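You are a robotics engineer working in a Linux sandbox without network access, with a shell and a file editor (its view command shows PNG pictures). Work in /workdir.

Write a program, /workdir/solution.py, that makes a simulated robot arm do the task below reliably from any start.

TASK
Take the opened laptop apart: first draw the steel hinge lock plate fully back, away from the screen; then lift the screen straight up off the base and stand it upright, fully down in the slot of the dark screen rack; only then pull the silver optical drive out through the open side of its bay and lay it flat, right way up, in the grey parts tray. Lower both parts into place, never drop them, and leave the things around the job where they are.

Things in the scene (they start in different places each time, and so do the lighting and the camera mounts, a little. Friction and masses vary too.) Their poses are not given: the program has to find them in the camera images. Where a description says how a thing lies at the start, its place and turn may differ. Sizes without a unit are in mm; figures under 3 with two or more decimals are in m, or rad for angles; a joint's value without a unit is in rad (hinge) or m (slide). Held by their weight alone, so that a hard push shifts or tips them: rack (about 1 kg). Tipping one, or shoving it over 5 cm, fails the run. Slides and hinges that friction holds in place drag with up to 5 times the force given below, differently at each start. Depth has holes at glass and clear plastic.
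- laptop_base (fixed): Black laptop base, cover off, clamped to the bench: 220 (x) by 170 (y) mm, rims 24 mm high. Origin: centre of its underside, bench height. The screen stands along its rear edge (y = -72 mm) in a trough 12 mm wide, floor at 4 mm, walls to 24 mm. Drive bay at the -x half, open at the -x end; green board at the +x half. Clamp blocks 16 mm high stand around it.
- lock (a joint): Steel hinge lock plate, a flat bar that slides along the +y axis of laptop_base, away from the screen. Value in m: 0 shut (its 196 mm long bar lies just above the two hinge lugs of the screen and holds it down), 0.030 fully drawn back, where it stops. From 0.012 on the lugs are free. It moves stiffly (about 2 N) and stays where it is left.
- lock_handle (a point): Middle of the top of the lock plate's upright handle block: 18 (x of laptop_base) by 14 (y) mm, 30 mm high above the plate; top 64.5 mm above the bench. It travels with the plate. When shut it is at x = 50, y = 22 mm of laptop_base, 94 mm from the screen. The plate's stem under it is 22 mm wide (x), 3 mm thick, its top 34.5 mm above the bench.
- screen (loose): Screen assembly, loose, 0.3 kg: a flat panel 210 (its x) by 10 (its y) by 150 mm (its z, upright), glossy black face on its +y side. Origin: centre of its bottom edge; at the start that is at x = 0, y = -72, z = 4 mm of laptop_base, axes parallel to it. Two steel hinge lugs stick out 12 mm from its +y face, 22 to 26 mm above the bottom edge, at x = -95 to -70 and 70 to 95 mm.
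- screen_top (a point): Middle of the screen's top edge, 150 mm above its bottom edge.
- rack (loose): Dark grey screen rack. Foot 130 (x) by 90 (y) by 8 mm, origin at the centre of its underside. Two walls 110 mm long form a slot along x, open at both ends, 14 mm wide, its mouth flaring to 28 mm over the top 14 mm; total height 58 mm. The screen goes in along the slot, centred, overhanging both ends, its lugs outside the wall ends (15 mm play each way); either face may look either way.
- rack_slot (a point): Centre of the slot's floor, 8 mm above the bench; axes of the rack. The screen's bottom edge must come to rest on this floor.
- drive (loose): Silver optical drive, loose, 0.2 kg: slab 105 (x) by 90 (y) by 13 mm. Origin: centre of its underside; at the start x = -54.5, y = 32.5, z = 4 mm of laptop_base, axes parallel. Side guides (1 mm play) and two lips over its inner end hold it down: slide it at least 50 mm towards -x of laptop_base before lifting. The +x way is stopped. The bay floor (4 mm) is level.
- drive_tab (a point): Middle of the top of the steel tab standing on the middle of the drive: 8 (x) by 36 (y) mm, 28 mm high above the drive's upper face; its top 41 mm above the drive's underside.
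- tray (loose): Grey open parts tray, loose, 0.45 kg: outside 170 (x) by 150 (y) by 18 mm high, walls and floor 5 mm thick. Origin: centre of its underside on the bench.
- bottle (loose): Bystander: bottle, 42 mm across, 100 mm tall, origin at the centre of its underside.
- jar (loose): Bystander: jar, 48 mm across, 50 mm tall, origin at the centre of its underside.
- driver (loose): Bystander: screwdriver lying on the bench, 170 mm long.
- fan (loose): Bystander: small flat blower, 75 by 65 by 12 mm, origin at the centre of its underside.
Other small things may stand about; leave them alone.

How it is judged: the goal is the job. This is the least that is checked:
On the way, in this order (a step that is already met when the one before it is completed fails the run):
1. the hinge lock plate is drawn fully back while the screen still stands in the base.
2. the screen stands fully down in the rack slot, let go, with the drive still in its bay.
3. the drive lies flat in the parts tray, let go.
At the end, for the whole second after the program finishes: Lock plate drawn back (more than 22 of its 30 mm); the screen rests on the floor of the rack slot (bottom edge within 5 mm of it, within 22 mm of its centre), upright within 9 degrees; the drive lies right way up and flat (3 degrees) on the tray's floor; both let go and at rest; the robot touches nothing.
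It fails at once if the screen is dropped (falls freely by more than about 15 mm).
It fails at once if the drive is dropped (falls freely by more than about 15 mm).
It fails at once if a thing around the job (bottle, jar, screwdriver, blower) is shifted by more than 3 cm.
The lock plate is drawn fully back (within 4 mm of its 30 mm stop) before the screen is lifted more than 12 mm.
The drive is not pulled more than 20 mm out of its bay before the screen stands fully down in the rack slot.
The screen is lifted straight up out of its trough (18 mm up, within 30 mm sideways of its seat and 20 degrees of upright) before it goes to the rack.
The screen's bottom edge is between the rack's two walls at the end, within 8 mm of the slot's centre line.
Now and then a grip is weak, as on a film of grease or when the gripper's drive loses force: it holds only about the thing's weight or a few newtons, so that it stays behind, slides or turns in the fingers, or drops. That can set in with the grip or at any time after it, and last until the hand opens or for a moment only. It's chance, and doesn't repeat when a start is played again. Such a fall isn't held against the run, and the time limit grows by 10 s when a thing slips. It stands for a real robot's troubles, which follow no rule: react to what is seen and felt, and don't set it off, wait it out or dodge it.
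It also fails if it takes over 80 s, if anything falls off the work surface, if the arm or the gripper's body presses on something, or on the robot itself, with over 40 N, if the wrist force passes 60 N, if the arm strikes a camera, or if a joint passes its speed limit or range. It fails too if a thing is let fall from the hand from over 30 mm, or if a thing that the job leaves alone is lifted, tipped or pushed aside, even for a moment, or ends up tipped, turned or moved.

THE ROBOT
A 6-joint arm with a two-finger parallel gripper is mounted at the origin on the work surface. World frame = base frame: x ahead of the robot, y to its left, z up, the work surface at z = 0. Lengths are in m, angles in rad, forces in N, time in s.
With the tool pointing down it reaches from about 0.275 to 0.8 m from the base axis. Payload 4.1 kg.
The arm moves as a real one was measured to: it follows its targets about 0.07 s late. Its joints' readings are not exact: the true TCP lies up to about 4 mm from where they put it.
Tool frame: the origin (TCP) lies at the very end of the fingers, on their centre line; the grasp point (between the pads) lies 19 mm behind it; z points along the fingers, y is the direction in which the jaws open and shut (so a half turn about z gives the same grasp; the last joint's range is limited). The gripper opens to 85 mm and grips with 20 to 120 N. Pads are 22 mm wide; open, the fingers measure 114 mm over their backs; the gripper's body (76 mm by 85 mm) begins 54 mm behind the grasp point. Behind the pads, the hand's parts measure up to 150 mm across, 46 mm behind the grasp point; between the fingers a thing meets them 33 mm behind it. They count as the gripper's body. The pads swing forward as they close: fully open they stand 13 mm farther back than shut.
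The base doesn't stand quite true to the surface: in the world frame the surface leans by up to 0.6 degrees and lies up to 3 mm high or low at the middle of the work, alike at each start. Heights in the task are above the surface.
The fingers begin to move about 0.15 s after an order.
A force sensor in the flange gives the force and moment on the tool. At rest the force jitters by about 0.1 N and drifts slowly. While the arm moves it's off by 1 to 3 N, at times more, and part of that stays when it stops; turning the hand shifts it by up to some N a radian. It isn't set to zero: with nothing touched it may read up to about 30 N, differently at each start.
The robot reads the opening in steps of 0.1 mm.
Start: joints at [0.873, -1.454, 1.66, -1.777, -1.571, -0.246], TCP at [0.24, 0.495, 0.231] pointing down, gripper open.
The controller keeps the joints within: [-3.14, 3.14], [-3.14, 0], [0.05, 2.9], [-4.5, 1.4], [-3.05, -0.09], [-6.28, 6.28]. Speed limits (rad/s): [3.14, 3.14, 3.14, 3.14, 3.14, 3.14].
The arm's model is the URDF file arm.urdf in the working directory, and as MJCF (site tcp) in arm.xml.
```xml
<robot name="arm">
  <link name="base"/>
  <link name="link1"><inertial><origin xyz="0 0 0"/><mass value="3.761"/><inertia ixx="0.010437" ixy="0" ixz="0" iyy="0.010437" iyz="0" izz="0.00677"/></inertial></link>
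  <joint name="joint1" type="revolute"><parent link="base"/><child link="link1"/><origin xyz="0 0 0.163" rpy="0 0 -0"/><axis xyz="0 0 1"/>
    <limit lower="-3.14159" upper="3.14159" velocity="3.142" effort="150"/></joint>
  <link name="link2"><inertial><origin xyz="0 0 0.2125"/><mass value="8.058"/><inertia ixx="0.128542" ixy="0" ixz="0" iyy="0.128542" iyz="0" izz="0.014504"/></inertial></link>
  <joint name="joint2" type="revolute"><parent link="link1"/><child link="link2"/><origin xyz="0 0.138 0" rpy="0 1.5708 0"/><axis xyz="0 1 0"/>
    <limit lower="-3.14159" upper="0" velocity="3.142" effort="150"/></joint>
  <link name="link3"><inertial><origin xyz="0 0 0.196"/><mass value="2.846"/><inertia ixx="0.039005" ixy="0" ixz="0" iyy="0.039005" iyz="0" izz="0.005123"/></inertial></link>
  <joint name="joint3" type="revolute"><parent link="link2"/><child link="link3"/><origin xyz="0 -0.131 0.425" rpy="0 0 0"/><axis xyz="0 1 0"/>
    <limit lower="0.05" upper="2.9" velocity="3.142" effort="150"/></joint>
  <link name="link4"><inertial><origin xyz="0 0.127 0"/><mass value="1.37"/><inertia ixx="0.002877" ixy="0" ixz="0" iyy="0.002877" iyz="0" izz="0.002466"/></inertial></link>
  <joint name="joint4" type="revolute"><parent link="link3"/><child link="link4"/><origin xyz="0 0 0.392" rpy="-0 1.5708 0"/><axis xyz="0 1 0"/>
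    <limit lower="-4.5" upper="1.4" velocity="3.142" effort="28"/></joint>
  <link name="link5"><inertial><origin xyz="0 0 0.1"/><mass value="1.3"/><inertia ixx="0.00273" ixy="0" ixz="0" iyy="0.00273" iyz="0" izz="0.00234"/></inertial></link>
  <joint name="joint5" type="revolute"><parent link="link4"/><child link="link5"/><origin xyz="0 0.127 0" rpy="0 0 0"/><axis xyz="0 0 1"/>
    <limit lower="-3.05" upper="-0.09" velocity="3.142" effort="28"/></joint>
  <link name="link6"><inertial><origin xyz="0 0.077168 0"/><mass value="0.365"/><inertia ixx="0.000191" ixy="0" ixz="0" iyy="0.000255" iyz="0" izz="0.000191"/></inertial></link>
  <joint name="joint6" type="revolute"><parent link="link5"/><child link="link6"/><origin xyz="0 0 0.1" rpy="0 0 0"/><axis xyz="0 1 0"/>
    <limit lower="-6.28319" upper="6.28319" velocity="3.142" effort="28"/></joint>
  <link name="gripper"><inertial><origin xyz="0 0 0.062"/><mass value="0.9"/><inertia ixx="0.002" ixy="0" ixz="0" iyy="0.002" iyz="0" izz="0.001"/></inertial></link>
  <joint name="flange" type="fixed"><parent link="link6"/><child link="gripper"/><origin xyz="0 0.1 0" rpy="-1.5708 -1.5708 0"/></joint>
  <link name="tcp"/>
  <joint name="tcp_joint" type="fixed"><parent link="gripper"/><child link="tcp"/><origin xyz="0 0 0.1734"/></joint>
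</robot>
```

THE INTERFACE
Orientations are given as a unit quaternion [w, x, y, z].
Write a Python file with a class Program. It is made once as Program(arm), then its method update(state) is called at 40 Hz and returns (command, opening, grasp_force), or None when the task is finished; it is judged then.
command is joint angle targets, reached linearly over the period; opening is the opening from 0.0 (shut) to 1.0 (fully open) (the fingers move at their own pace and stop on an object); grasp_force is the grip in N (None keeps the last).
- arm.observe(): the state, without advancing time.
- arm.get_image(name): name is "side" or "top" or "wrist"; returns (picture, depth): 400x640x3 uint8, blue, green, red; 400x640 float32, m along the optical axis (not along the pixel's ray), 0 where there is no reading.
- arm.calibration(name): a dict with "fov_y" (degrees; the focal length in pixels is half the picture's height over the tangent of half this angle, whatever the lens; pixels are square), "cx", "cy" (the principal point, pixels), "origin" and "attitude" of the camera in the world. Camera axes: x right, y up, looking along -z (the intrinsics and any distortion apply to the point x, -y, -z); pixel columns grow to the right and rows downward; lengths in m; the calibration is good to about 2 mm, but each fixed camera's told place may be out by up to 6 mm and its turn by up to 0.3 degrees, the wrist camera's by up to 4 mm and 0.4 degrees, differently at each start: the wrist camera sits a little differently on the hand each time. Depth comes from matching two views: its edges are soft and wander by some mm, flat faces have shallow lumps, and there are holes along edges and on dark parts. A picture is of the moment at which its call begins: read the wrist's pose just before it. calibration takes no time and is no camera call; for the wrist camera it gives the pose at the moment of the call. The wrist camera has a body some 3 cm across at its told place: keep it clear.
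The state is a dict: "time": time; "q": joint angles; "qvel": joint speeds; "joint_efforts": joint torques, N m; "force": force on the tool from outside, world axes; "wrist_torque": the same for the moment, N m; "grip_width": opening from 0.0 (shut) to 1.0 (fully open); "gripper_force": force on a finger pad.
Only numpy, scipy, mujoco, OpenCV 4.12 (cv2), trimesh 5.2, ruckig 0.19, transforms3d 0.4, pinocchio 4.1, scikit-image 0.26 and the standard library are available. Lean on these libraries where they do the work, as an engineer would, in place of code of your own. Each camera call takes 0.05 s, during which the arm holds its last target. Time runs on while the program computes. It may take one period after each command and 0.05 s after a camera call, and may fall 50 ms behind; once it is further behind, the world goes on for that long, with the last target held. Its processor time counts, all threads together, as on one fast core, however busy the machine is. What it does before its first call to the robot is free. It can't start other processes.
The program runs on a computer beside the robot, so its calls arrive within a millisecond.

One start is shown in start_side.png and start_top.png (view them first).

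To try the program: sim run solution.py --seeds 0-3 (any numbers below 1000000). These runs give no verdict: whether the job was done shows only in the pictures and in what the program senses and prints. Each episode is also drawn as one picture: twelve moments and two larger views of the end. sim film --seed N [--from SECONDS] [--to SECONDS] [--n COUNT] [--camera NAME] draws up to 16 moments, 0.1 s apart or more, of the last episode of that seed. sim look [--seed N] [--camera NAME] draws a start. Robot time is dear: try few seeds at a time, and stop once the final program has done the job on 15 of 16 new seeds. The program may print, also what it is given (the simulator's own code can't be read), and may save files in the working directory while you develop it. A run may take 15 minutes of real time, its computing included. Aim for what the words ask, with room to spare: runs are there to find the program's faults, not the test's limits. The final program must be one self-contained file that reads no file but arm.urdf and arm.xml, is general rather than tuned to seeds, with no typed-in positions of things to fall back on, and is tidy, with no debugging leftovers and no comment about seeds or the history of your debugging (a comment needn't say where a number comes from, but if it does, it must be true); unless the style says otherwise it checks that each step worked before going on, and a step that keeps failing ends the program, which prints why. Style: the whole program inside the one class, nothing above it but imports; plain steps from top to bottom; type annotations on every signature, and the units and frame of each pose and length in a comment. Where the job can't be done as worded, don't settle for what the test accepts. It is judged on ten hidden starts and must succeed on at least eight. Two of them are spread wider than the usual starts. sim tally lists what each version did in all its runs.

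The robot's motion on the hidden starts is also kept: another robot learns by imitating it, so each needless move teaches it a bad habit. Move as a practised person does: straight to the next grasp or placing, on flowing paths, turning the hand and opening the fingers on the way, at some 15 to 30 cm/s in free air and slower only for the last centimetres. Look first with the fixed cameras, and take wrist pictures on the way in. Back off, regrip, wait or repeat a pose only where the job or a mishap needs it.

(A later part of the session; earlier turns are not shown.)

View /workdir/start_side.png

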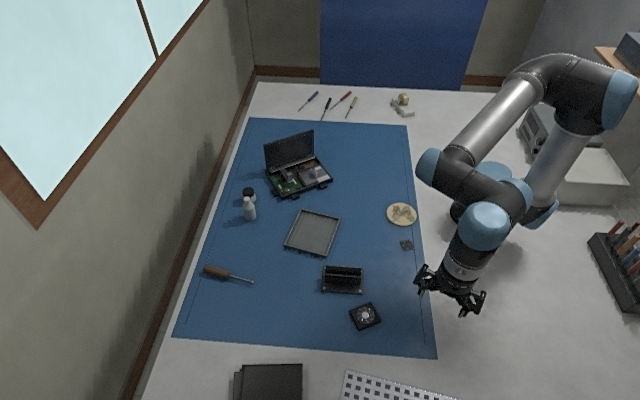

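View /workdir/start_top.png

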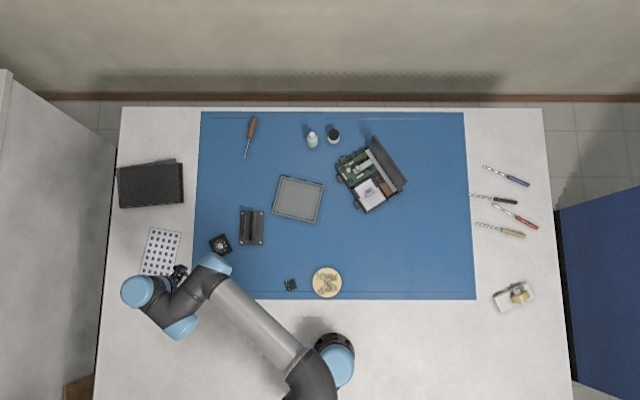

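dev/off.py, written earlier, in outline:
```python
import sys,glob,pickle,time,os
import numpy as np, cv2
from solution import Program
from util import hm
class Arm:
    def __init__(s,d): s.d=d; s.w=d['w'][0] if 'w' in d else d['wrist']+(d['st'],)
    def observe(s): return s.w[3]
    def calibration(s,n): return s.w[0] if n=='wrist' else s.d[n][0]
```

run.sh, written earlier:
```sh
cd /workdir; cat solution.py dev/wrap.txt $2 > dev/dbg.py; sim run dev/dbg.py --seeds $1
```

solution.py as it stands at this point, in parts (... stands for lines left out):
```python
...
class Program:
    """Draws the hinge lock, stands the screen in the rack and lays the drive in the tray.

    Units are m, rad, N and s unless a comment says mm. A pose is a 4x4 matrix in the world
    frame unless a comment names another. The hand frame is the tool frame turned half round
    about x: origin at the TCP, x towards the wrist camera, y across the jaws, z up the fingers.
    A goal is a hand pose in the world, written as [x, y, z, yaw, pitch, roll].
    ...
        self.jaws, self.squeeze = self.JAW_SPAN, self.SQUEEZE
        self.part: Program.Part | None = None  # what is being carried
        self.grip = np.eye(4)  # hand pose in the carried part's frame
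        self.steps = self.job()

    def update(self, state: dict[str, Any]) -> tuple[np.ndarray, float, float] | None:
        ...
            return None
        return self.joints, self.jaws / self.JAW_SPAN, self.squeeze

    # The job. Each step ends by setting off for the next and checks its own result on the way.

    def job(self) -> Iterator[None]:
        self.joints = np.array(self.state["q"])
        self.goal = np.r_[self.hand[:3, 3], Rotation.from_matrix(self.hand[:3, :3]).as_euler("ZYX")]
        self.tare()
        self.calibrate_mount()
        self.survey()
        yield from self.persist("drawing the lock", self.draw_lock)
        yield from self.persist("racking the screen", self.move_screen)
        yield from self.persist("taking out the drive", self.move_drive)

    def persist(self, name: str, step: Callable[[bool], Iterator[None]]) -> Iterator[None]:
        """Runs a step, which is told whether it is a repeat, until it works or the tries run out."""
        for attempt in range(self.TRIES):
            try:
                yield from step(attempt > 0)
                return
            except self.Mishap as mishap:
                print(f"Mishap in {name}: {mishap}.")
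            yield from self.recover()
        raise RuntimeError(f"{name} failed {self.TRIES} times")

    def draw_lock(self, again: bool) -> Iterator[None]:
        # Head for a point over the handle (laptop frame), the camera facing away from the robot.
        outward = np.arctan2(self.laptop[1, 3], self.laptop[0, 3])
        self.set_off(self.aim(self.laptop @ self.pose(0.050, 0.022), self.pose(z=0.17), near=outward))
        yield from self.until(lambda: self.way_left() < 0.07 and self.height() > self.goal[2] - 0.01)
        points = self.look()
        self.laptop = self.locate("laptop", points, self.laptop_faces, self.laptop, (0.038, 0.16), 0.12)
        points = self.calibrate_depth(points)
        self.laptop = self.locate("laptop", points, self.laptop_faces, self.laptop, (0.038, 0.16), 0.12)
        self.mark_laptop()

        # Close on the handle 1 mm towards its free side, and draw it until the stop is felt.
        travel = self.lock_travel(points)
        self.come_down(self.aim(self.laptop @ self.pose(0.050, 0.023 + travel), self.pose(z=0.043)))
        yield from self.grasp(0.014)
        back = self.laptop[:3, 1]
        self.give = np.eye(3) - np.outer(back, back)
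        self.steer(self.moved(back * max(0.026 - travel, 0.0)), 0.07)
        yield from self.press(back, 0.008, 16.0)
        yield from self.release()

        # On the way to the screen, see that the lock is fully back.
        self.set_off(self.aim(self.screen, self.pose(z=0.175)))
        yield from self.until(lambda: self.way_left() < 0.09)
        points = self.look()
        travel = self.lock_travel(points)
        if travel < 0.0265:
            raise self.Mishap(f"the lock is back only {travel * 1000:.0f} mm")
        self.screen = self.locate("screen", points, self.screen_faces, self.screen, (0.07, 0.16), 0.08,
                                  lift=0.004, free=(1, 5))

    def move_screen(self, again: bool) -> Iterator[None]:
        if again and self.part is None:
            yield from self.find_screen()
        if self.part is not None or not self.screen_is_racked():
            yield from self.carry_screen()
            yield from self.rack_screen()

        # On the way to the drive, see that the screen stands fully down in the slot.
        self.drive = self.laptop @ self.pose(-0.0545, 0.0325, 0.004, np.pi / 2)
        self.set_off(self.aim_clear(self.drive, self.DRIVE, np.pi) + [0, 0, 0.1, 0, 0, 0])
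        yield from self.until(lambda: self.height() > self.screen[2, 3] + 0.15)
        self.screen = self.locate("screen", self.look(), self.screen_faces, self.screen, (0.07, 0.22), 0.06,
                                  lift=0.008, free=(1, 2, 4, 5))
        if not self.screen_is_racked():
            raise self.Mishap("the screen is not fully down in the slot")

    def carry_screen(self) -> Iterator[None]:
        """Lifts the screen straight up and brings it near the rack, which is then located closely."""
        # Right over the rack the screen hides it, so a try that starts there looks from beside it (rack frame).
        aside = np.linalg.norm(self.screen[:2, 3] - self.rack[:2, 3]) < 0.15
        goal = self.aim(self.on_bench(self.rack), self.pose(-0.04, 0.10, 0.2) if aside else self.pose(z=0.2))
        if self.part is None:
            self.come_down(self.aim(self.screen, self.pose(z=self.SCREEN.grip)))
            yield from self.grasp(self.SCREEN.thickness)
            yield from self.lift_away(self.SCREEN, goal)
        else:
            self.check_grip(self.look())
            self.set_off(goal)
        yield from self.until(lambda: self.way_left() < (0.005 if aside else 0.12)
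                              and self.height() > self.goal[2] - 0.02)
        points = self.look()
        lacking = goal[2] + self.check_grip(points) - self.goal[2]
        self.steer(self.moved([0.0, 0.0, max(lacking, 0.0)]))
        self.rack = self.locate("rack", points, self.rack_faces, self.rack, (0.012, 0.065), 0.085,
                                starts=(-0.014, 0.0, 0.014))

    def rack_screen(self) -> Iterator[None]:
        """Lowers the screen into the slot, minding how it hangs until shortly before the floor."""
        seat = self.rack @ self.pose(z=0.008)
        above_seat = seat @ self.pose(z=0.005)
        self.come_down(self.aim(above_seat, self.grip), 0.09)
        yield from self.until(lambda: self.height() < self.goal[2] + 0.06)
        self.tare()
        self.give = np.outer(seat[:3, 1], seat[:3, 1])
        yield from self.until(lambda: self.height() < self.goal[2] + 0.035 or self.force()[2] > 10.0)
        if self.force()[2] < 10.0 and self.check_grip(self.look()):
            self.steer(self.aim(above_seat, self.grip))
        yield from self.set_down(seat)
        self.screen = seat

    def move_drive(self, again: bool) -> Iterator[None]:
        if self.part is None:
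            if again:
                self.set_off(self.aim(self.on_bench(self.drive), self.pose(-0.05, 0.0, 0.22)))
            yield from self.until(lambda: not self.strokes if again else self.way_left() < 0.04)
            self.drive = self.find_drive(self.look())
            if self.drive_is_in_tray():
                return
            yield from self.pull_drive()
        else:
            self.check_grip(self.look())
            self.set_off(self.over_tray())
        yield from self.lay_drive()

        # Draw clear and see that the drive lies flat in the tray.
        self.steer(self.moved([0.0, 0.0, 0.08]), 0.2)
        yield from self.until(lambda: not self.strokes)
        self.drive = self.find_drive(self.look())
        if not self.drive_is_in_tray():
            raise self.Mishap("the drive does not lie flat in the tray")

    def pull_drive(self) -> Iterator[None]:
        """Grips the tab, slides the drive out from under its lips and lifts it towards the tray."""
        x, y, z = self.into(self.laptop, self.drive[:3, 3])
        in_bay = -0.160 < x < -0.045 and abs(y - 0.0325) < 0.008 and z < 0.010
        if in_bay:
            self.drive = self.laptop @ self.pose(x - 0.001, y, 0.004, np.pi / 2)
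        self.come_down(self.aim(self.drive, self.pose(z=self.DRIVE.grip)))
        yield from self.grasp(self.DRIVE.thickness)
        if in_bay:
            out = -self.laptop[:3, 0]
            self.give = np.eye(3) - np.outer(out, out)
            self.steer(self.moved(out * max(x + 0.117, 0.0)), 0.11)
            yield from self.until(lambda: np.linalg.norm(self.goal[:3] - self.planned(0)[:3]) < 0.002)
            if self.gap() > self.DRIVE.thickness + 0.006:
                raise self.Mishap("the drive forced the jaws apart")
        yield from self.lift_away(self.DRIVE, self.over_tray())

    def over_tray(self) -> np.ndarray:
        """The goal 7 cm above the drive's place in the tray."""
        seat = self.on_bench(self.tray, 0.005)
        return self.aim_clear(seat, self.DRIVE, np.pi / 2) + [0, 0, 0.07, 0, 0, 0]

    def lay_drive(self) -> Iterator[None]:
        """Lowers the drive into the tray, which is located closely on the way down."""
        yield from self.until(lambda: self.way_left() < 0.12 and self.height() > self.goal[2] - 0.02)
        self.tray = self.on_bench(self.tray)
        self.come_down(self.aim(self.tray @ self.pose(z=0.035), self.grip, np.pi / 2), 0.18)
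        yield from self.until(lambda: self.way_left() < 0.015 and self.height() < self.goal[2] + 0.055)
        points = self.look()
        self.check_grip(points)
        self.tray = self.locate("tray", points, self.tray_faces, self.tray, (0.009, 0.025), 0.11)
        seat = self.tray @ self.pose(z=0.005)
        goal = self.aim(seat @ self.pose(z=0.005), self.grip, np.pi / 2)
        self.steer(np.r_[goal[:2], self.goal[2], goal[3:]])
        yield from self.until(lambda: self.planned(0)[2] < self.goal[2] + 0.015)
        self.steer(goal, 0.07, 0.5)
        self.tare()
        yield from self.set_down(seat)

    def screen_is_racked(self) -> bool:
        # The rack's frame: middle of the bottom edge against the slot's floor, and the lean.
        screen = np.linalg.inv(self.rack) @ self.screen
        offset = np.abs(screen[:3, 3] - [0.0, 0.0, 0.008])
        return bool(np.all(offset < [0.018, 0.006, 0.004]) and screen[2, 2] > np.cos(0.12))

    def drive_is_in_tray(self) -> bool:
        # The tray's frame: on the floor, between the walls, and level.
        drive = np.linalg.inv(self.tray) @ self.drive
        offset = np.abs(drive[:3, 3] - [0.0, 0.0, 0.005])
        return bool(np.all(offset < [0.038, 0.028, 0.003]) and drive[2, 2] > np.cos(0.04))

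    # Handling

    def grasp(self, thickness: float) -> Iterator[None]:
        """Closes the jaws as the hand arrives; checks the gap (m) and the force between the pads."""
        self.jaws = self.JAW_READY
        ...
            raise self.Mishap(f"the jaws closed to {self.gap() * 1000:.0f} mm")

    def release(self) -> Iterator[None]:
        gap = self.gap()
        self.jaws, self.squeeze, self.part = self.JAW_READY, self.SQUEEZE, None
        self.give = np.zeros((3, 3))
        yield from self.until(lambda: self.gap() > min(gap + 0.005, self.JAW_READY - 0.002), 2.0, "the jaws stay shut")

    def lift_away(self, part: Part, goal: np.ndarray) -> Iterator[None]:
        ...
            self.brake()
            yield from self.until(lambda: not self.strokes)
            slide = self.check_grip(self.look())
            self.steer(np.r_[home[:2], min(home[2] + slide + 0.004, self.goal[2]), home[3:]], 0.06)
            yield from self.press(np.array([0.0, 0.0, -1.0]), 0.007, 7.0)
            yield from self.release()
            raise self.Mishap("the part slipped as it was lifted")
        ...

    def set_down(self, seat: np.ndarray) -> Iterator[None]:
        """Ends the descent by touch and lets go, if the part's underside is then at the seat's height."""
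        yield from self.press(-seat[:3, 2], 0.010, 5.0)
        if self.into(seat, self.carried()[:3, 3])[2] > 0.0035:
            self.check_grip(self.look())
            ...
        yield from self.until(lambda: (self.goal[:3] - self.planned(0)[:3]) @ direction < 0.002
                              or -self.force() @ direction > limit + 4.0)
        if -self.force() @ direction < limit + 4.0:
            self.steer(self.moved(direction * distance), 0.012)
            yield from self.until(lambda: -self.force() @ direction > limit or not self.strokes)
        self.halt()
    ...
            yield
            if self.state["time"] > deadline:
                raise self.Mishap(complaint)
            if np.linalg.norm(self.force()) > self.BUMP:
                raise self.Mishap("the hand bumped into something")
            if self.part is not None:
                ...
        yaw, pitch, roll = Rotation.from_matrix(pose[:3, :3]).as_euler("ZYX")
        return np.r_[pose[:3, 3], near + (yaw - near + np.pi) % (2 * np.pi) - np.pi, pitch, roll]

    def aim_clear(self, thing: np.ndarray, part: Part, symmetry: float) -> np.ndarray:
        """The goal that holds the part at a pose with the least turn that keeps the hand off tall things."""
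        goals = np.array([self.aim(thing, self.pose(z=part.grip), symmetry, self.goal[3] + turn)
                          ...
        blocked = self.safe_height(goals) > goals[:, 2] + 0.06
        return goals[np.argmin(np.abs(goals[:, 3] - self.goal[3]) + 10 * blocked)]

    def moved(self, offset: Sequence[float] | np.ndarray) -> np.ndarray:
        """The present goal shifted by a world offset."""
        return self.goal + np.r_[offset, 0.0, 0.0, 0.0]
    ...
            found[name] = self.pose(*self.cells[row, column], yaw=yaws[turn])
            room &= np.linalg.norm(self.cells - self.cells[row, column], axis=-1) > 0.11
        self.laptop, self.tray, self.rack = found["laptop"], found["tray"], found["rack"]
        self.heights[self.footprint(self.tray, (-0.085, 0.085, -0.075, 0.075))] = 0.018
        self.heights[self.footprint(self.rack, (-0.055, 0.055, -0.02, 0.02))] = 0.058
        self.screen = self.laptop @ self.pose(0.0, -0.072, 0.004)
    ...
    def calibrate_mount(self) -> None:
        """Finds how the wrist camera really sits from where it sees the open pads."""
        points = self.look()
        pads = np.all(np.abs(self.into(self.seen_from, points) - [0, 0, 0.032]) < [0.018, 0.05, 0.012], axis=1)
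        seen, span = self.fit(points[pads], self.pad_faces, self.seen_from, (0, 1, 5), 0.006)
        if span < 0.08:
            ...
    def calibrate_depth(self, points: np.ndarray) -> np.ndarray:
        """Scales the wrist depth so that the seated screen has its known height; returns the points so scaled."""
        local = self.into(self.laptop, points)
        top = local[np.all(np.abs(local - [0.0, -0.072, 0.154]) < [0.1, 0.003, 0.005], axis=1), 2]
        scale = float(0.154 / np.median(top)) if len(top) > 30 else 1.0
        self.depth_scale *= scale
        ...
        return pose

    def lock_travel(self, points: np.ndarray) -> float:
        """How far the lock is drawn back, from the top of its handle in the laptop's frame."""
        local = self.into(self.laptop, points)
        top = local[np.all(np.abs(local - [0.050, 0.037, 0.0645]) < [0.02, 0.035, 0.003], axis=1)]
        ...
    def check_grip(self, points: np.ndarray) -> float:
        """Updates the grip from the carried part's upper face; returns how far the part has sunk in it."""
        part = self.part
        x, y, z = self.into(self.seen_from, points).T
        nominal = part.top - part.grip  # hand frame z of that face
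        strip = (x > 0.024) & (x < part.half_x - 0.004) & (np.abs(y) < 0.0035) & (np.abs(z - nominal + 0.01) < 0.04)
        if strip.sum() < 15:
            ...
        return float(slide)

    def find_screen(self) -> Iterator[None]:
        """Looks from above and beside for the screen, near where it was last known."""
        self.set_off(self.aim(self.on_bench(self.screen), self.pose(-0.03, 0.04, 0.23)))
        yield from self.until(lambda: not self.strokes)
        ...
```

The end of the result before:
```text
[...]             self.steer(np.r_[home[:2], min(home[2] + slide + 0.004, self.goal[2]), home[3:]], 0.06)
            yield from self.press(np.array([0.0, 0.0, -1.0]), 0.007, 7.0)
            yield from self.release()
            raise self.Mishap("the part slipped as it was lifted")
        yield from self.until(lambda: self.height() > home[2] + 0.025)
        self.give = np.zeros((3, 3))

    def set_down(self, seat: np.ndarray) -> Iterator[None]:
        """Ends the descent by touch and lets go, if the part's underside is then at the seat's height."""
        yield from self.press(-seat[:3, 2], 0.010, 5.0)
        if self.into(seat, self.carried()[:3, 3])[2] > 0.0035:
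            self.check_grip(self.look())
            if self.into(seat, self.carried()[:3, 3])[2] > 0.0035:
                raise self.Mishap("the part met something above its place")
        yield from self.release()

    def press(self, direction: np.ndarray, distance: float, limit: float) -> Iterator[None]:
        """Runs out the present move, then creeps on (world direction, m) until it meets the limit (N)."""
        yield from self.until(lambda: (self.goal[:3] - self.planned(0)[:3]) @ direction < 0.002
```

```bash
cd /workdir; python - <<'E'
s=open('solution.py').read()
def rep(a,b):
    global s
    assert s.count(a)==1,(s.count(a),a); s=s.replace(a,b)
a=s.index("    # The job. Each"); b=s.index("    # Handling")
s=s[:a]+'''    # The job. Each step ends by setting off for the next and checks its own result on the way.

    def job(self) -> Iterator[None]:
        self.joints = np.array(self.state["q"])
        self.goal = np.r_[self.hand[:3, 3], Rotation.from_matrix(self.hand[:3, :3]).as_euler("ZYX")]
        self.tare()
        self.calibrate_mount()
        self.survey()
        yield from self.persist("drawing the lock", self.draw_lock)
        yield from self.persist("racking the screen", self.move_screen)
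        yield from self.persist("taking out the drive", self.move_drive)

    def persist(self, name: str, step: Callable[[], Iterator[None]]) -> Iterator[None]:
        """Runs a step until it works or the tries run out."""
        for attempt in range(self.TRIES):
            self.retrying = attempt > 0
            try:
                yield from step()
                return
            except self.Mishap as mishap:
                reason = str(mishap)
            print(f"Mishap in {name}: {reason}.")
            yield from self.recover()
        raise RuntimeError(f"{name} failed {self.TRIES} times, at last because {reason}")

    def draw_lock(self) -> Iterator[None]:
        # Head for a point over the handle (m, laptop frame), the camera facing away from the robot.
        outward = np.arctan2(self.laptop[1, 3], self.laptop[0, 3])
        self.set_off(self.aim(self.laptop @ self.pose(0.050, 0.022), self.pose(z=0.17), near=outward))
        yield from self.until(lambda: self.way_left() < 0.07 and self.height() > self.goal[2] - 0.01)
        points = self.look()
        self.laptop = self.locate("laptop", points, self.laptop_faces, self.laptop, band=(0.038, 0.16), span=0.12)
        points = self.calibrate_depth(points)
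        self.laptop = self.locate("laptop", points, self.laptop_faces, self.laptop, band=(0.038, 0.16), span=0.12)
        self.mark_laptop()

        # Close on the handle 1 mm towards its free side (m, laptop frame) and draw it to the stop.
        travel = self.lock_travel(points)
        self.come_down(self.aim(self.laptop @ self.pose(0.050, 0.023 + travel), self.pose(z=0.043)))
        yield from self.grasp(thickness=0.014)
        back = self.laptop[:3, 1]
        self.give = np.eye(3) - np.outer(back, back)
        self.steer(self.moved(back * max(0.026 - travel, 0.0)), speed=0.07)
        yield from self.press(back, distance=0.008, limit=16.0)
        yield from self.release()

        # On the way to a point over the screen (m, screen frame), see that the lock is fully back.
        self.set_off(self.aim(self.screen, self.pose(z=0.175)))
        yield from self.until(lambda: self.way_left() < 0.09)
        points = self.look()
        travel = self.lock_travel(points)
        if travel < 0.0265:
            raise self.Mishap(f"the lock is back only {travel * 1000:.0f} mm")
        self.screen = self.locate("screen", points, self.screen_faces, self.screen, band=(0.07, 0.16), span=0.08,
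                                  lift=0.004, free=(1, 5))

    def move_screen(self) -> Iterator[None]:
        if self.retrying and self.part is None:
            yield from self.find_screen()
        if self.part is not None or not self.screen_is_racked():
            yield from self.carry_screen()
            yield from self.rack_screen()

        # On the way to a point over the drive (m, laptop frame), see that the screen stands fully down.
        self.drive = self.laptop @ self.pose(-0.0545, 0.0325, 0.004, np.pi / 2)
        self.set_off(self.aim_clear(self.drive, np.pi, above=0.1))
        yield from self.until(lambda: self.height() > self.screen[2, 3] + self.SCREEN.top)
        self.screen = self.locate("screen", self.look(), self.screen_faces, self.screen, band=(0.07, 0.22),
                                  span=0.06, lift=0.008, free=(1, 2, 4, 5))
        if not self.screen_is_racked():
            raise self.Mishap("the screen is not fully down in the slot")

    def carry_screen(self) -> Iterator[None]:
        """Lifts the screen straight up and brings it near the rack, which is then located closely."""
        # Right over the rack the screen hides it, so a try that starts there looks from beside it (m, rack frame).
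        aside = np.linalg.norm(self.screen[:2, 3] - self.rack[:2, 3]) < 0.15
        goal = self.aim(self.on_bench(self.rack), self.pose(-0.04, 0.10, 0.2) if aside else self.pose(z=0.2))
        if self.part is None:
            self.come_down(self.aim(self.screen, self.pose(z=self.SCREEN.grip)))
            yield from self.grasp(self.SCREEN.thickness)
            yield from self.lift_away(self.SCREEN, goal)
        else:
            self.check_grip(self.look())
            self.set_off(goal)
        yield from self.until(lambda: self.way_left() < (0.005 if aside else 0.12)
                              and self.height() > self.goal[2] - 0.02)
        points = self.look()
        lacking = goal[2] + self.check_grip(points) - self.goal[2]  # m of height, if the screen has slid
        self.steer(self.moved([0.0, 0.0, max(lacking, 0.0)]))
        self.rack = self.locate("rack", points, self.rack_faces, self.rack, band=(0.012, 0.065), span=0.085,
                                starts=(-0.014, 0.0, 0.014))

    def rack_screen(self) -> Iterator[None]:
        """Lowers the screen into the slot, minding how it hangs until shortly before the floor."""
        seat = self.rack @ self.pose(z=0.008)  # the slot's floor, m, rack frame
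        above_seat = seat @ self.pose(z=0.005)
        self.come_down(self.aim(above_seat, self.grip), speed=0.09)
        yield from self.until(lambda: self.height() < self.goal[2] + 0.06)
        self.tare()
        self.give = np.outer(seat[:3, 1], seat[:3, 1])
        yield from self.until(lambda: self.height() < self.goal[2] + 0.03 or self.force()[2] > 10.0)
        if self.force()[2] < 10.0 and self.check_grip(self.look()) > 0.0:
            self.steer(self.aim(above_seat, self.grip))
        yield from self.set_down(seat)
        self.screen = seat

    def move_drive(self) -> Iterator[None]:
        if self.part is None:
            if self.retrying:  # look from where the camera takes in its surroundings (m, drive frame)
                self.set_off(self.aim(self.on_bench(self.drive), self.pose(-0.05, 0.0, 0.22)))
                yield from self.until(lambda: not self.strokes)
            yield from self.until(lambda: self.way_left() < 0.04)
            self.drive = self.find_drive(self.look())
            if self.drive_is_in_tray():
                return
            yield from self.pull_drive()
        else:
            self.check_grip(self.look())
            self.set_off(self.over_tray())
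        yield from self.lay_drive()

        # Draw clear (m, world) and see that the drive lies flat in the tray.
        self.steer(self.moved([0.0, 0.0, 0.08]), speed=0.2)
        yield from self.until(lambda: not self.strokes)
        self.drive = self.find_drive(self.look())
        if not self.drive_is_in_tray():
            raise self.Mishap("the drive does not lie flat in the tray")

    def pull_drive(self) -> Iterator[None]:
        """Grips the tab, slides the drive 62 mm out from under its lips and lifts it towards the tray."""
        x, y, z = self.into(self.laptop, self.drive[:3, 3])  # m, laptop frame
        in_bay = -0.160 < x < -0.045 and abs(y - 0.0325) < 0.008 and z < 0.010
        if in_bay:  # the guides hold it square; close 1 mm towards its free side
            self.drive = self.laptop @ self.pose(x - 0.001, y, 0.004, np.pi / 2)
        self.come_down(self.aim(self.drive, self.pose(z=self.DRIVE.grip)))
        yield from self.grasp(self.DRIVE.thickness)
        if in_bay:
            out = -self.laptop[:3, 0]
            self.give = np.eye(3) - np.outer(out, out)
            self.steer(self.moved(out * max(x + 0.116, 0.0)), speed=0.11)
            yield from self.until(lambda: np.linalg.norm(self.goal[:3] - self.planned(0)[:3]) < 0.002)
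            if self.gap() > self.DRIVE.thickness + 0.006:
                raise self.Mishap("the drive forced the jaws apart")
        yield from self.lift_away(self.DRIVE, self.over_tray())

    def over_tray(self) -> np.ndarray:
        """The goal that holds the drive 7 cm above the tray's floor."""
        return self.aim_clear(self.on_bench(self.tray, lift=0.005), np.pi / 2, above=0.07)

    def lay_drive(self) -> Iterator[None]:
        """Lowers the drive into the tray, which is located closely on the way down (m, tray frame)."""
        yield from self.until(lambda: self.way_left() < 0.12 and self.height() > self.goal[2] - 0.02)
        self.tray = self.on_bench(self.tray)
        self.come_down(self.aim(self.tray @ self.pose(z=0.035), self.grip, np.pi / 2), speed=0.18)
        yield from self.until(lambda: self.way_left() < 0.015 and self.height() < self.goal[2] + 0.055)
        points = self.look()
        self.check_grip(points)
        self.tray = self.locate("tray", points, self.tray_faces, self.tray, band=(0.009, 0.025), span=0.11)
        seat = self.tray @ self.pose(z=0.005)
        goal = self.aim(seat @ self.pose(z=0.005), self.grip, np.pi / 2)
        self.steer(np.r_[goal[:2], self.goal[2], goal[3:]])
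        yield from self.until(lambda: self.planned(0)[2] < self.goal[2] + 0.015)
        self.steer(goal, speed=0.07, acceleration=0.5)
        self.tare()
        yield from self.set_down(seat)

    def screen_is_racked(self) -> bool:
        """Whether the screen stands upright on the middle of the slot's floor (m, rack frame)."""
        screen = np.linalg.inv(self.rack) @ self.screen
        offset = np.abs(screen[:3, 3] - [0.0, 0.0, 0.008])
        return bool(np.all(offset < [0.018, 0.006, 0.004]) and screen[2, 2] > np.cos(0.12))

    def drive_is_in_tray(self) -> bool:
        """Whether the drive lies level on the tray's floor, between its walls (m, tray frame)."""
        drive = np.linalg.inv(self.tray) @ self.drive
        offset = np.abs(drive[:3, 3] - [0.0, 0.0, 0.005])
        return bool(np.all(offset < [0.038, 0.028, 0.003]) and drive[2, 2] > np.cos(0.04))

'''+s[b:]
a=s.index("    def aim_clear("); b=s.index("    def moved(")
s=s[:a]+'''    def aim_clear(self, drive: np.ndarray, symmetry: float, above: float) -> np.ndarray:
        """The goal some m above the grip on a drive, in the least turn that keeps the hand off tall things."""
        goals = np.array([self.aim(drive, self.pose(z=self.DRIVE.grip), symmetry, self.goal[3] + turn)
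                          for turn in (-symmetry, 0.0, symmetry)])
        blocked = self.safe_height(goals) > goals[:, 2] + 0.06
        return goals[np.argmin(np.abs(goals[:, 3] - self.goal[3]) + 10 * blocked)] + [0, 0, above, 0, 0, 0]

'''+s[b:]
rep("if np.linalg.norm(self.force()) > self.BUMP:","if np.linalg.norm(self.force()) > self.BUMP and not done():")
rep("""        self.steps = self.job()""","""        self.retrying = False
        self.steps = self.job()""")
rep("""yield from self.until(lambda: self.gap() > min(gap + 0.005, self.JAW_READY - 0.002), 2.0, "the jaws stay shut")""","""yield from self.until(lambda: self.gap() > loose, 2.0, "the jaws stay shut")""")
rep("        gap = self.gap()\n","        loose = min(self.gap() + 0.005, self.JAW_READY - 0.002)  # m between the pads\n")
rep("home[3:]], 0.06)","home[3:]], speed=0.06)")
rep("-1.0]), 0.007, 7.0)","-1.0]), distance=0.007, limit=7.0)")
rep("self.press(-seat[:3, 2], 0.010, 5.0)","self.press(-seat[:3, 2], distance=0.010, limit=5.0)")
rep("distance), 0.012)","distance), speed=0.012)")
rep("    Units are m, rad, N and s unless a comment says mm. A pose is a 4x4 matrix in the world\n    frame unless a comment names another.","    Units are m, rad, N and s unless a comment says mm. Poses (4x4), points and heights are in the\n    world frame unless a comment names another.")
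rep('"""Looks from above and beside for the screen, near where it was last known."""','"""Looks for the screen from above and beside where it was last known (m, screen frame)."""')
rep("from the top of its handle in the laptop's frame.","from the top of its handle (m, laptop frame).")
rep("""        \"\"\"Redraws the closely located laptop in the map, and places the screen, which is tracked apart.\"\"\"""","""        \"\"\"Redraws the laptop in the map and places the screen, which is tracked apart (m, laptop frame).\"\"\"""")
rep("""        self.heights[self.footprint(self.tray""","""
        # Known sizes (m, each thing's frame) are better than the rough depth.
        self.heights[self.footprint(self.tray""")
rep("        top = local[np.all(np.abs(local - [0.0, -0.072","        # Its top edge: m, laptop frame.\n        top = local[np.all(np.abs(local - [0.0, -0.072")
rep("        pads = np.all(","        # The middle of their length: m, hand frame.\n        pads = np.all(")
rep("        x, y, z = self.into(self.seen_from, points).T\n","        x, y, z = self.into(self.seen_from, points).T  # m, hand frame\n")
rep("part.grip  # hand frame z of that face","part.grip  # z of that face in a sound grip")
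open('solution.py','w').write(s)
s=open('dev/wrap.txt').read()
s=s.replace("            L=s.D['log']\n","            L=s.D['log']; s.D['end']=[s.arm.a.get_image(n)[0] for n in('top','side')]\n")
open('dev/wrap.txt','w').write(s)
E
awk 'length>120' solution.py
bash dev/run.sh 20-27 | grep -v -E "printed|picture"
cat > dev/ba.py <<'E'
from off import *
n=int(sys.argv[1]); T=[]
for f in sorted(glob.glob('data/r_*'),key=os.path.getmtime)[-n:]:
    d=pickle.load(open(f,'rb')); r=[]
    for k,e,c in zip(('top','side'),d['end'],((slice(100,310),slice(180,480)),(slice(100,370),slice(160,460)))):
        a=cv2.cvtColor(d[k][1],6)[c]; b=cv2.cvtColor(e,6)[c]; r.append(np.dstack([a,a,b]))
    T.append(cv2.resize(np.vstack(r),None,fx=1.5,fy=1.5))
cv2.imwrite('m.png',np.vstack([np.hstack(T[i:i+4]) for i in range(0,n,4)]))
E
python dev/ba.py 8
```

View /workdir/m.png

```text
seed 20: ran (22.92 s)
  peaks (forces smoothed over 0.04 s; joint_speed as a share of its limit): {'wrist_N': 16.78, 'joint_speed': 0.45}
    Done: lock drawn, screen in the rack, drive in the tray.
    3.4 laptop [-12.5   9.1   0. ] [3.9 0.  0. ] | 3.4 laptop [-0.8 -0.5  0. ] [-0.  0. -0.] | 3.4 travel 0.6 | 5.7 halt left [ 0.8  4.4 -0.1] F [ -0.9 -17.2  -4.4] | 6.8 travel 30.2 | 6.8 screen [-0.   0.1  0. ] [0. 0. 0.] | 10.7 SLIDE [  0.    0.  116.1] [0. 0. 0.] | 10.7 rack [-2.6  3.9  0. ] [1.5 0.  0. ] | 11.7 SLIDE [  0.    0.  116.2] [0. 0. 0.] | 12.6 halt left [ 0.   0.  -5.1] F [-1.1 -1.2  5.5] | 13.2 screen [-0.   0.9  0. ] [ 0.1 -0.1 -0. ] | 15.3 drive [-52.   33.2   3.3] [84.8  0.2 -0.1] span 108 | 17.9 SLIDE [ 0.  0. 18.] [ 0.  -2.6  0. ] | 19.4 tray [4.3 3.6 0. ] [-1.7  0.   0. ] | 20.4 halt left [-0.  -0.  -5.2] F [-0.9 -0.9  6.7] | 21.5 drive [0.1 0.8 4.5] [-0.9 -0.1  0.3] span 107
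    /workdir/data/r_691754.pkl weak [9.03] gaps []
seed 21: ran (23.6 s)
  peaks (forces smoothed over 0.04 s; joint_speed as a share of its limit): {'wrist_N': 17.04, 'joint_speed': 0.21}
    Done: lock drawn, screen in the rack, drive in the tray.
    3.0 laptop [-0.  -1.5 -0. ] [2. 0. 0.] | 3.0 laptop [ 1.9 -1.3  0. ] [-0.  0. -0.] | 3.0 travel 0.5 | 5.3 halt left [-0.7  3.7 -0.3] F [  6.3 -15.7  -6.7] | 6.4 travel 30.2 | 6.4 screen [0.  0.4 0. ] [-0.1  0.   0. ] | 10.6 rack [-0.1 -4.2  0. ] [-1.6  0.   0. ] | 12.3 halt left [ 0.1 -0.  -6. ] F [-0.8 -1.2  6.2] | 13.0 screen [0.  0.6 0.2] [ 0. -0.  0.] | 15.4 drive [-55.3  34.1   3.4] [95.8 -0.3  0.5] span 107 | 20.1 tray [-3.7  1.7 -0. ] [-1.2  0.   0. ] | 21.1 halt left [-0.1 -0.  -5. ] F [-2.6 -0.1  7.8] | 22.1 drive [-0.6  0.2  4.5] [2.7 0.  0.2] span 104
    /workdir/data/r_685863.pkl weak [] gaps []
seed 22: ran (23.57 s)
  peaks (forces smoothed over 0.04 s; joint_speed as a share of its limit): {'wrist_N': 15.86, 'joint_speed': 0.46}
    Done: lock drawn, screen in the rack, drive in the tray.
    3.5 laptop [ 2.5  9.1 -0. ] [0.2 0.  0. ] | 3.5 laptop [-0.4 -0.5  0. ] [0. 0. 0.] | 3.5 travel 0.7 | 5.8 halt left [ 0.5  4.2 -0.1] F [  1.1 -17.   -2.8] | 7.0 travel 29.3 | 7.0 screen [ 0.  0. -0.] [ 0.1  0.  -0. ] | 10.2 rack [1.9 4.3 0. ] [1.3 0.  0. ] | 12.1 halt left [-0.1 -0.  -5. ] F [-2.3 -1.   9.2] | 12.8 screen [-0.   0.9 -0. ] [-0.2 -0.  -0. ] | 14.2 drive [-53.2  35.4   3.6] [90.1 -0.3  0.3] span 106 | 19.8 tray [5.5 1.9 0. ] [2.6 0.  0. ] | 21.1 halt left [-0.1 -0.  -4.8] F [-0.7  0.1  8.1] | 22.1 drive [ 0.2 -0.7  4.6] [89.3  0.1  0.2] span 106
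    /workdir/data/r_412071.pkl weak [] gaps []
seed 23: ran (22.75 s)
  peaks (forces smoothed over 0.04 s; joint_speed as a share of its limit): {'wrist_N': 15.1, 'joint_speed': 0.4}
    Done: lock drawn, screen in the rack, drive in the tray.
    3.1 laptop [-5.1 19.  -0. ] [3.6 0.  0. ] | 3.1 laptop [-0.7 -0.5 -0. ] [0. 0. 0.] | 3.1 travel 0.4 | 5.4 halt left [ 1.2  3.8 -0.2] F [ -6.3 -15.4   0. ] | 6.5 travel 28.8 | 6.5 screen [-0.  0.  0.] [ 0.1  0.  -0. ] | 10.4 rack [-7.8  4.7  0. ] [-3.1  0.   0. ] | 12.2 halt left [ 0.1 -0.  -5.9] F [-1.  -0.4  5.3] | 12.8 screen [0.  0.3 0.1] [ 0.  0. -0.] | 14.9 drive [-51.3  34.4   3.4] [84.7  0.1 -0.1] span 108 | 19.3 tray [ 6.4 -0.  -0. ] [0.6 0.  0. ] | 20.3 halt left [ 0.1 -0.  -5.1] F [-3.9 -0.3  7.4] | 21.3 drive [-0.7 -0.4  4.5] [-0.9 -0.1  0.3] span 106
    /workdir/data/r_591454.pkl weak [] gaps []
seed 24: ran (21.47 s)
  peaks (forces smoothed over 0.04 s; joint_speed as a share of its limit): {'wrist_N': 18.32, 'joint_speed': 0.57}
    Done: lock drawn, screen in the rack, drive in the tray.
    3.0 laptop [-0.   9.5 -0. ] [2.3 0.  0. ] | 3.0 laptop [-0.2 -0.5  0. ] [0. 0. 0.] | 3.0 travel 1.2 | 5.2 halt left [ 0.4  4.6 -0.1] F [ -0.5 -18.   -4.2] | 6.4 travel 29.1 | 6.4 screen [ 0.   0.1 -0. ] [-0.  0. -0.] | 9.5 rack [ 0.8  3.7 -0. ] [-4.9  0.   0. ] | 11.4 halt left [ 0.2  0.  -4.4] F [-2.2 -1.3 12.5] | 12.1 screen [-0.   1.2  0.1] [-0.2 -0.  -0. ] | 13.5 drive [-54.4  32.4   3.7] [87.  -0.   0.5] span 108 | 17.9 tray [-0.3 -4.6  0. ] [-1.9  0.   0. ] | 19.0 halt left [-0.1 -0.  -4.7] F [-2.2 -0.1  6.8] | 20.0 drive [0.3 1.  4.5] [-1.1 -0.1  0.3] span 106
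    /workdir/data/r_587720.pkl weak [] gaps []
seed 25: ran (23.07 s)
  peaks (forces smoothed over 0.04 s; joint_speed as a share of its limit): {'wrist_N': 19.02, 'joint_speed': 0.22}
    Done: lock drawn, screen in the rack, drive in the tray.
    3.0 laptop [-0.3 -1.2  0. ] [1.6 0.  0. ] | 3.0 laptop [-1.1 -1.4  0. ] [0. 0. 0.] | 3.0 travel 0.4 | 5.3 halt left [-1.4  4.7 -0.4] F [  8.  -15.5  -8.8] | 6.4 travel 29.5 | 6.4 screen [0.  0.6 0. ] [-0.2  0.   0. ] | 9.4 rack [-0.7 -2.   0. ] [1.6 0.  0. ] | 11.4 halt left [ 0.2 -0.  -4.1] F [-3.6 -0.7 12. ] | 12.1 screen [-0.   1.5  0.1] [ 0.1 -0.   0. ] | 13.4 drive [-52.   31.9   3.9] [91.2  0.2 -0. ] span 106 | 19.3 tray [-9.5 -5.3 -0. ] [-0.3  0.   0. ] | 20.6 halt left [ 0.   0.  -4.6] F [ 0.9 -1.1  6.6] | 21.6 drive [-0.4 -0.   4.6] [-1.6  0.   0.1] span 107
    /workdir/data/r_443612.pkl weak [] gaps []
seed 26: ran (22.5 s)
  peaks (forces smoothed over 0.04 s; joint_speed as a share of its limit): {'wrist_N': 16.32, 'joint_speed': 0.35}
    Done: lock drawn, screen in the rack, drive in the tray.
    3.4 laptop [ 0.8 12.2 -0. ] [-7.3  0.   0. ] | 3.4 laptop [-0.3 -0.6  0. ] [0. 0. 0.] | 3.4 travel 0.8 | 5.7 halt left [-0.   4.6 -0.1] F [  2.6 -16.1  -4.3] | 6.8 travel 29.2 | 6.8 screen [-0.   0.3 -0. ] [0. 0. 0.] | 9.5 rack [ 2.5 -2.   0. ] [-6.9  0.   0. ] | 11.5 halt left [ 0.  -0.  -4.3] F [-2.3 -0.1 10.5] | 12.2 screen [0.  1.2 0.1] [ 0.2 -0.1 -0. ] | 13.4 drive [-53.4  34.2   3.2] [88.9 -0.3 -0. ] span 107 | 18.8 tray [-2.   1.8  0. ] [0.4 0.  0. ] | 20.0 halt left [-0.1 -0.  -5.1] F [-1.5 -1.   7.4] | 21.1 drive [-0.2 -0.1  4.6] [-0.2 -0.1  0.3] span 106
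    /workdir/data/r_733403.pkl weak [] gaps []
seed 27: ran (24.57 s)
  peaks (forces smoothed over 0.04 s; joint_speed as a share of its limit): {'wrist_N': 18.33, 'joint_speed': 0.2}
    Done: lock drawn, screen in the rack, drive in the tray.
    3.1 laptop [4.5 5.1 0. ] [0.2 0.  0. ] | 3.1 laptop [-0.8 -0.2  0. ] [-0.  0.  0.] | 3.1 travel 1.1 | 5.5 halt left [-1.   3.7 -0.4] F [  8.8 -16.1  -8.2] | 6.6 travel 29.8 | 6.6 screen [0.  0.3 0. ] [-0.1  0.   0. ] | 10.9 rack [-5.4 -2.   0. ] [3.9 0.  0. ] | 12.7 halt left [ 0.2 -0.  -6.1] F [-2.  -2.2 10.3] | 13.3 screen [ 0.  -0.2  0.2] [ 0.2 -0.  -0. ] | 15.9 drive [-56.1  32.8   3.8] [91.3 -0.3  0.4] span 106 | 21.1 tray [ 2.2 -7.  -0. ] [-1.9  0.   0. ] | 22.1 halt left [-0.1 -0.1 -5. ] F [-2.2  0.1  8.8] | 23.1 drive [-1.5 -0.2  4.7] [88.7 -0.1  0.2] span 107
    /workdir/data/r_462901.pkl weak [] gaps []
8 run
```

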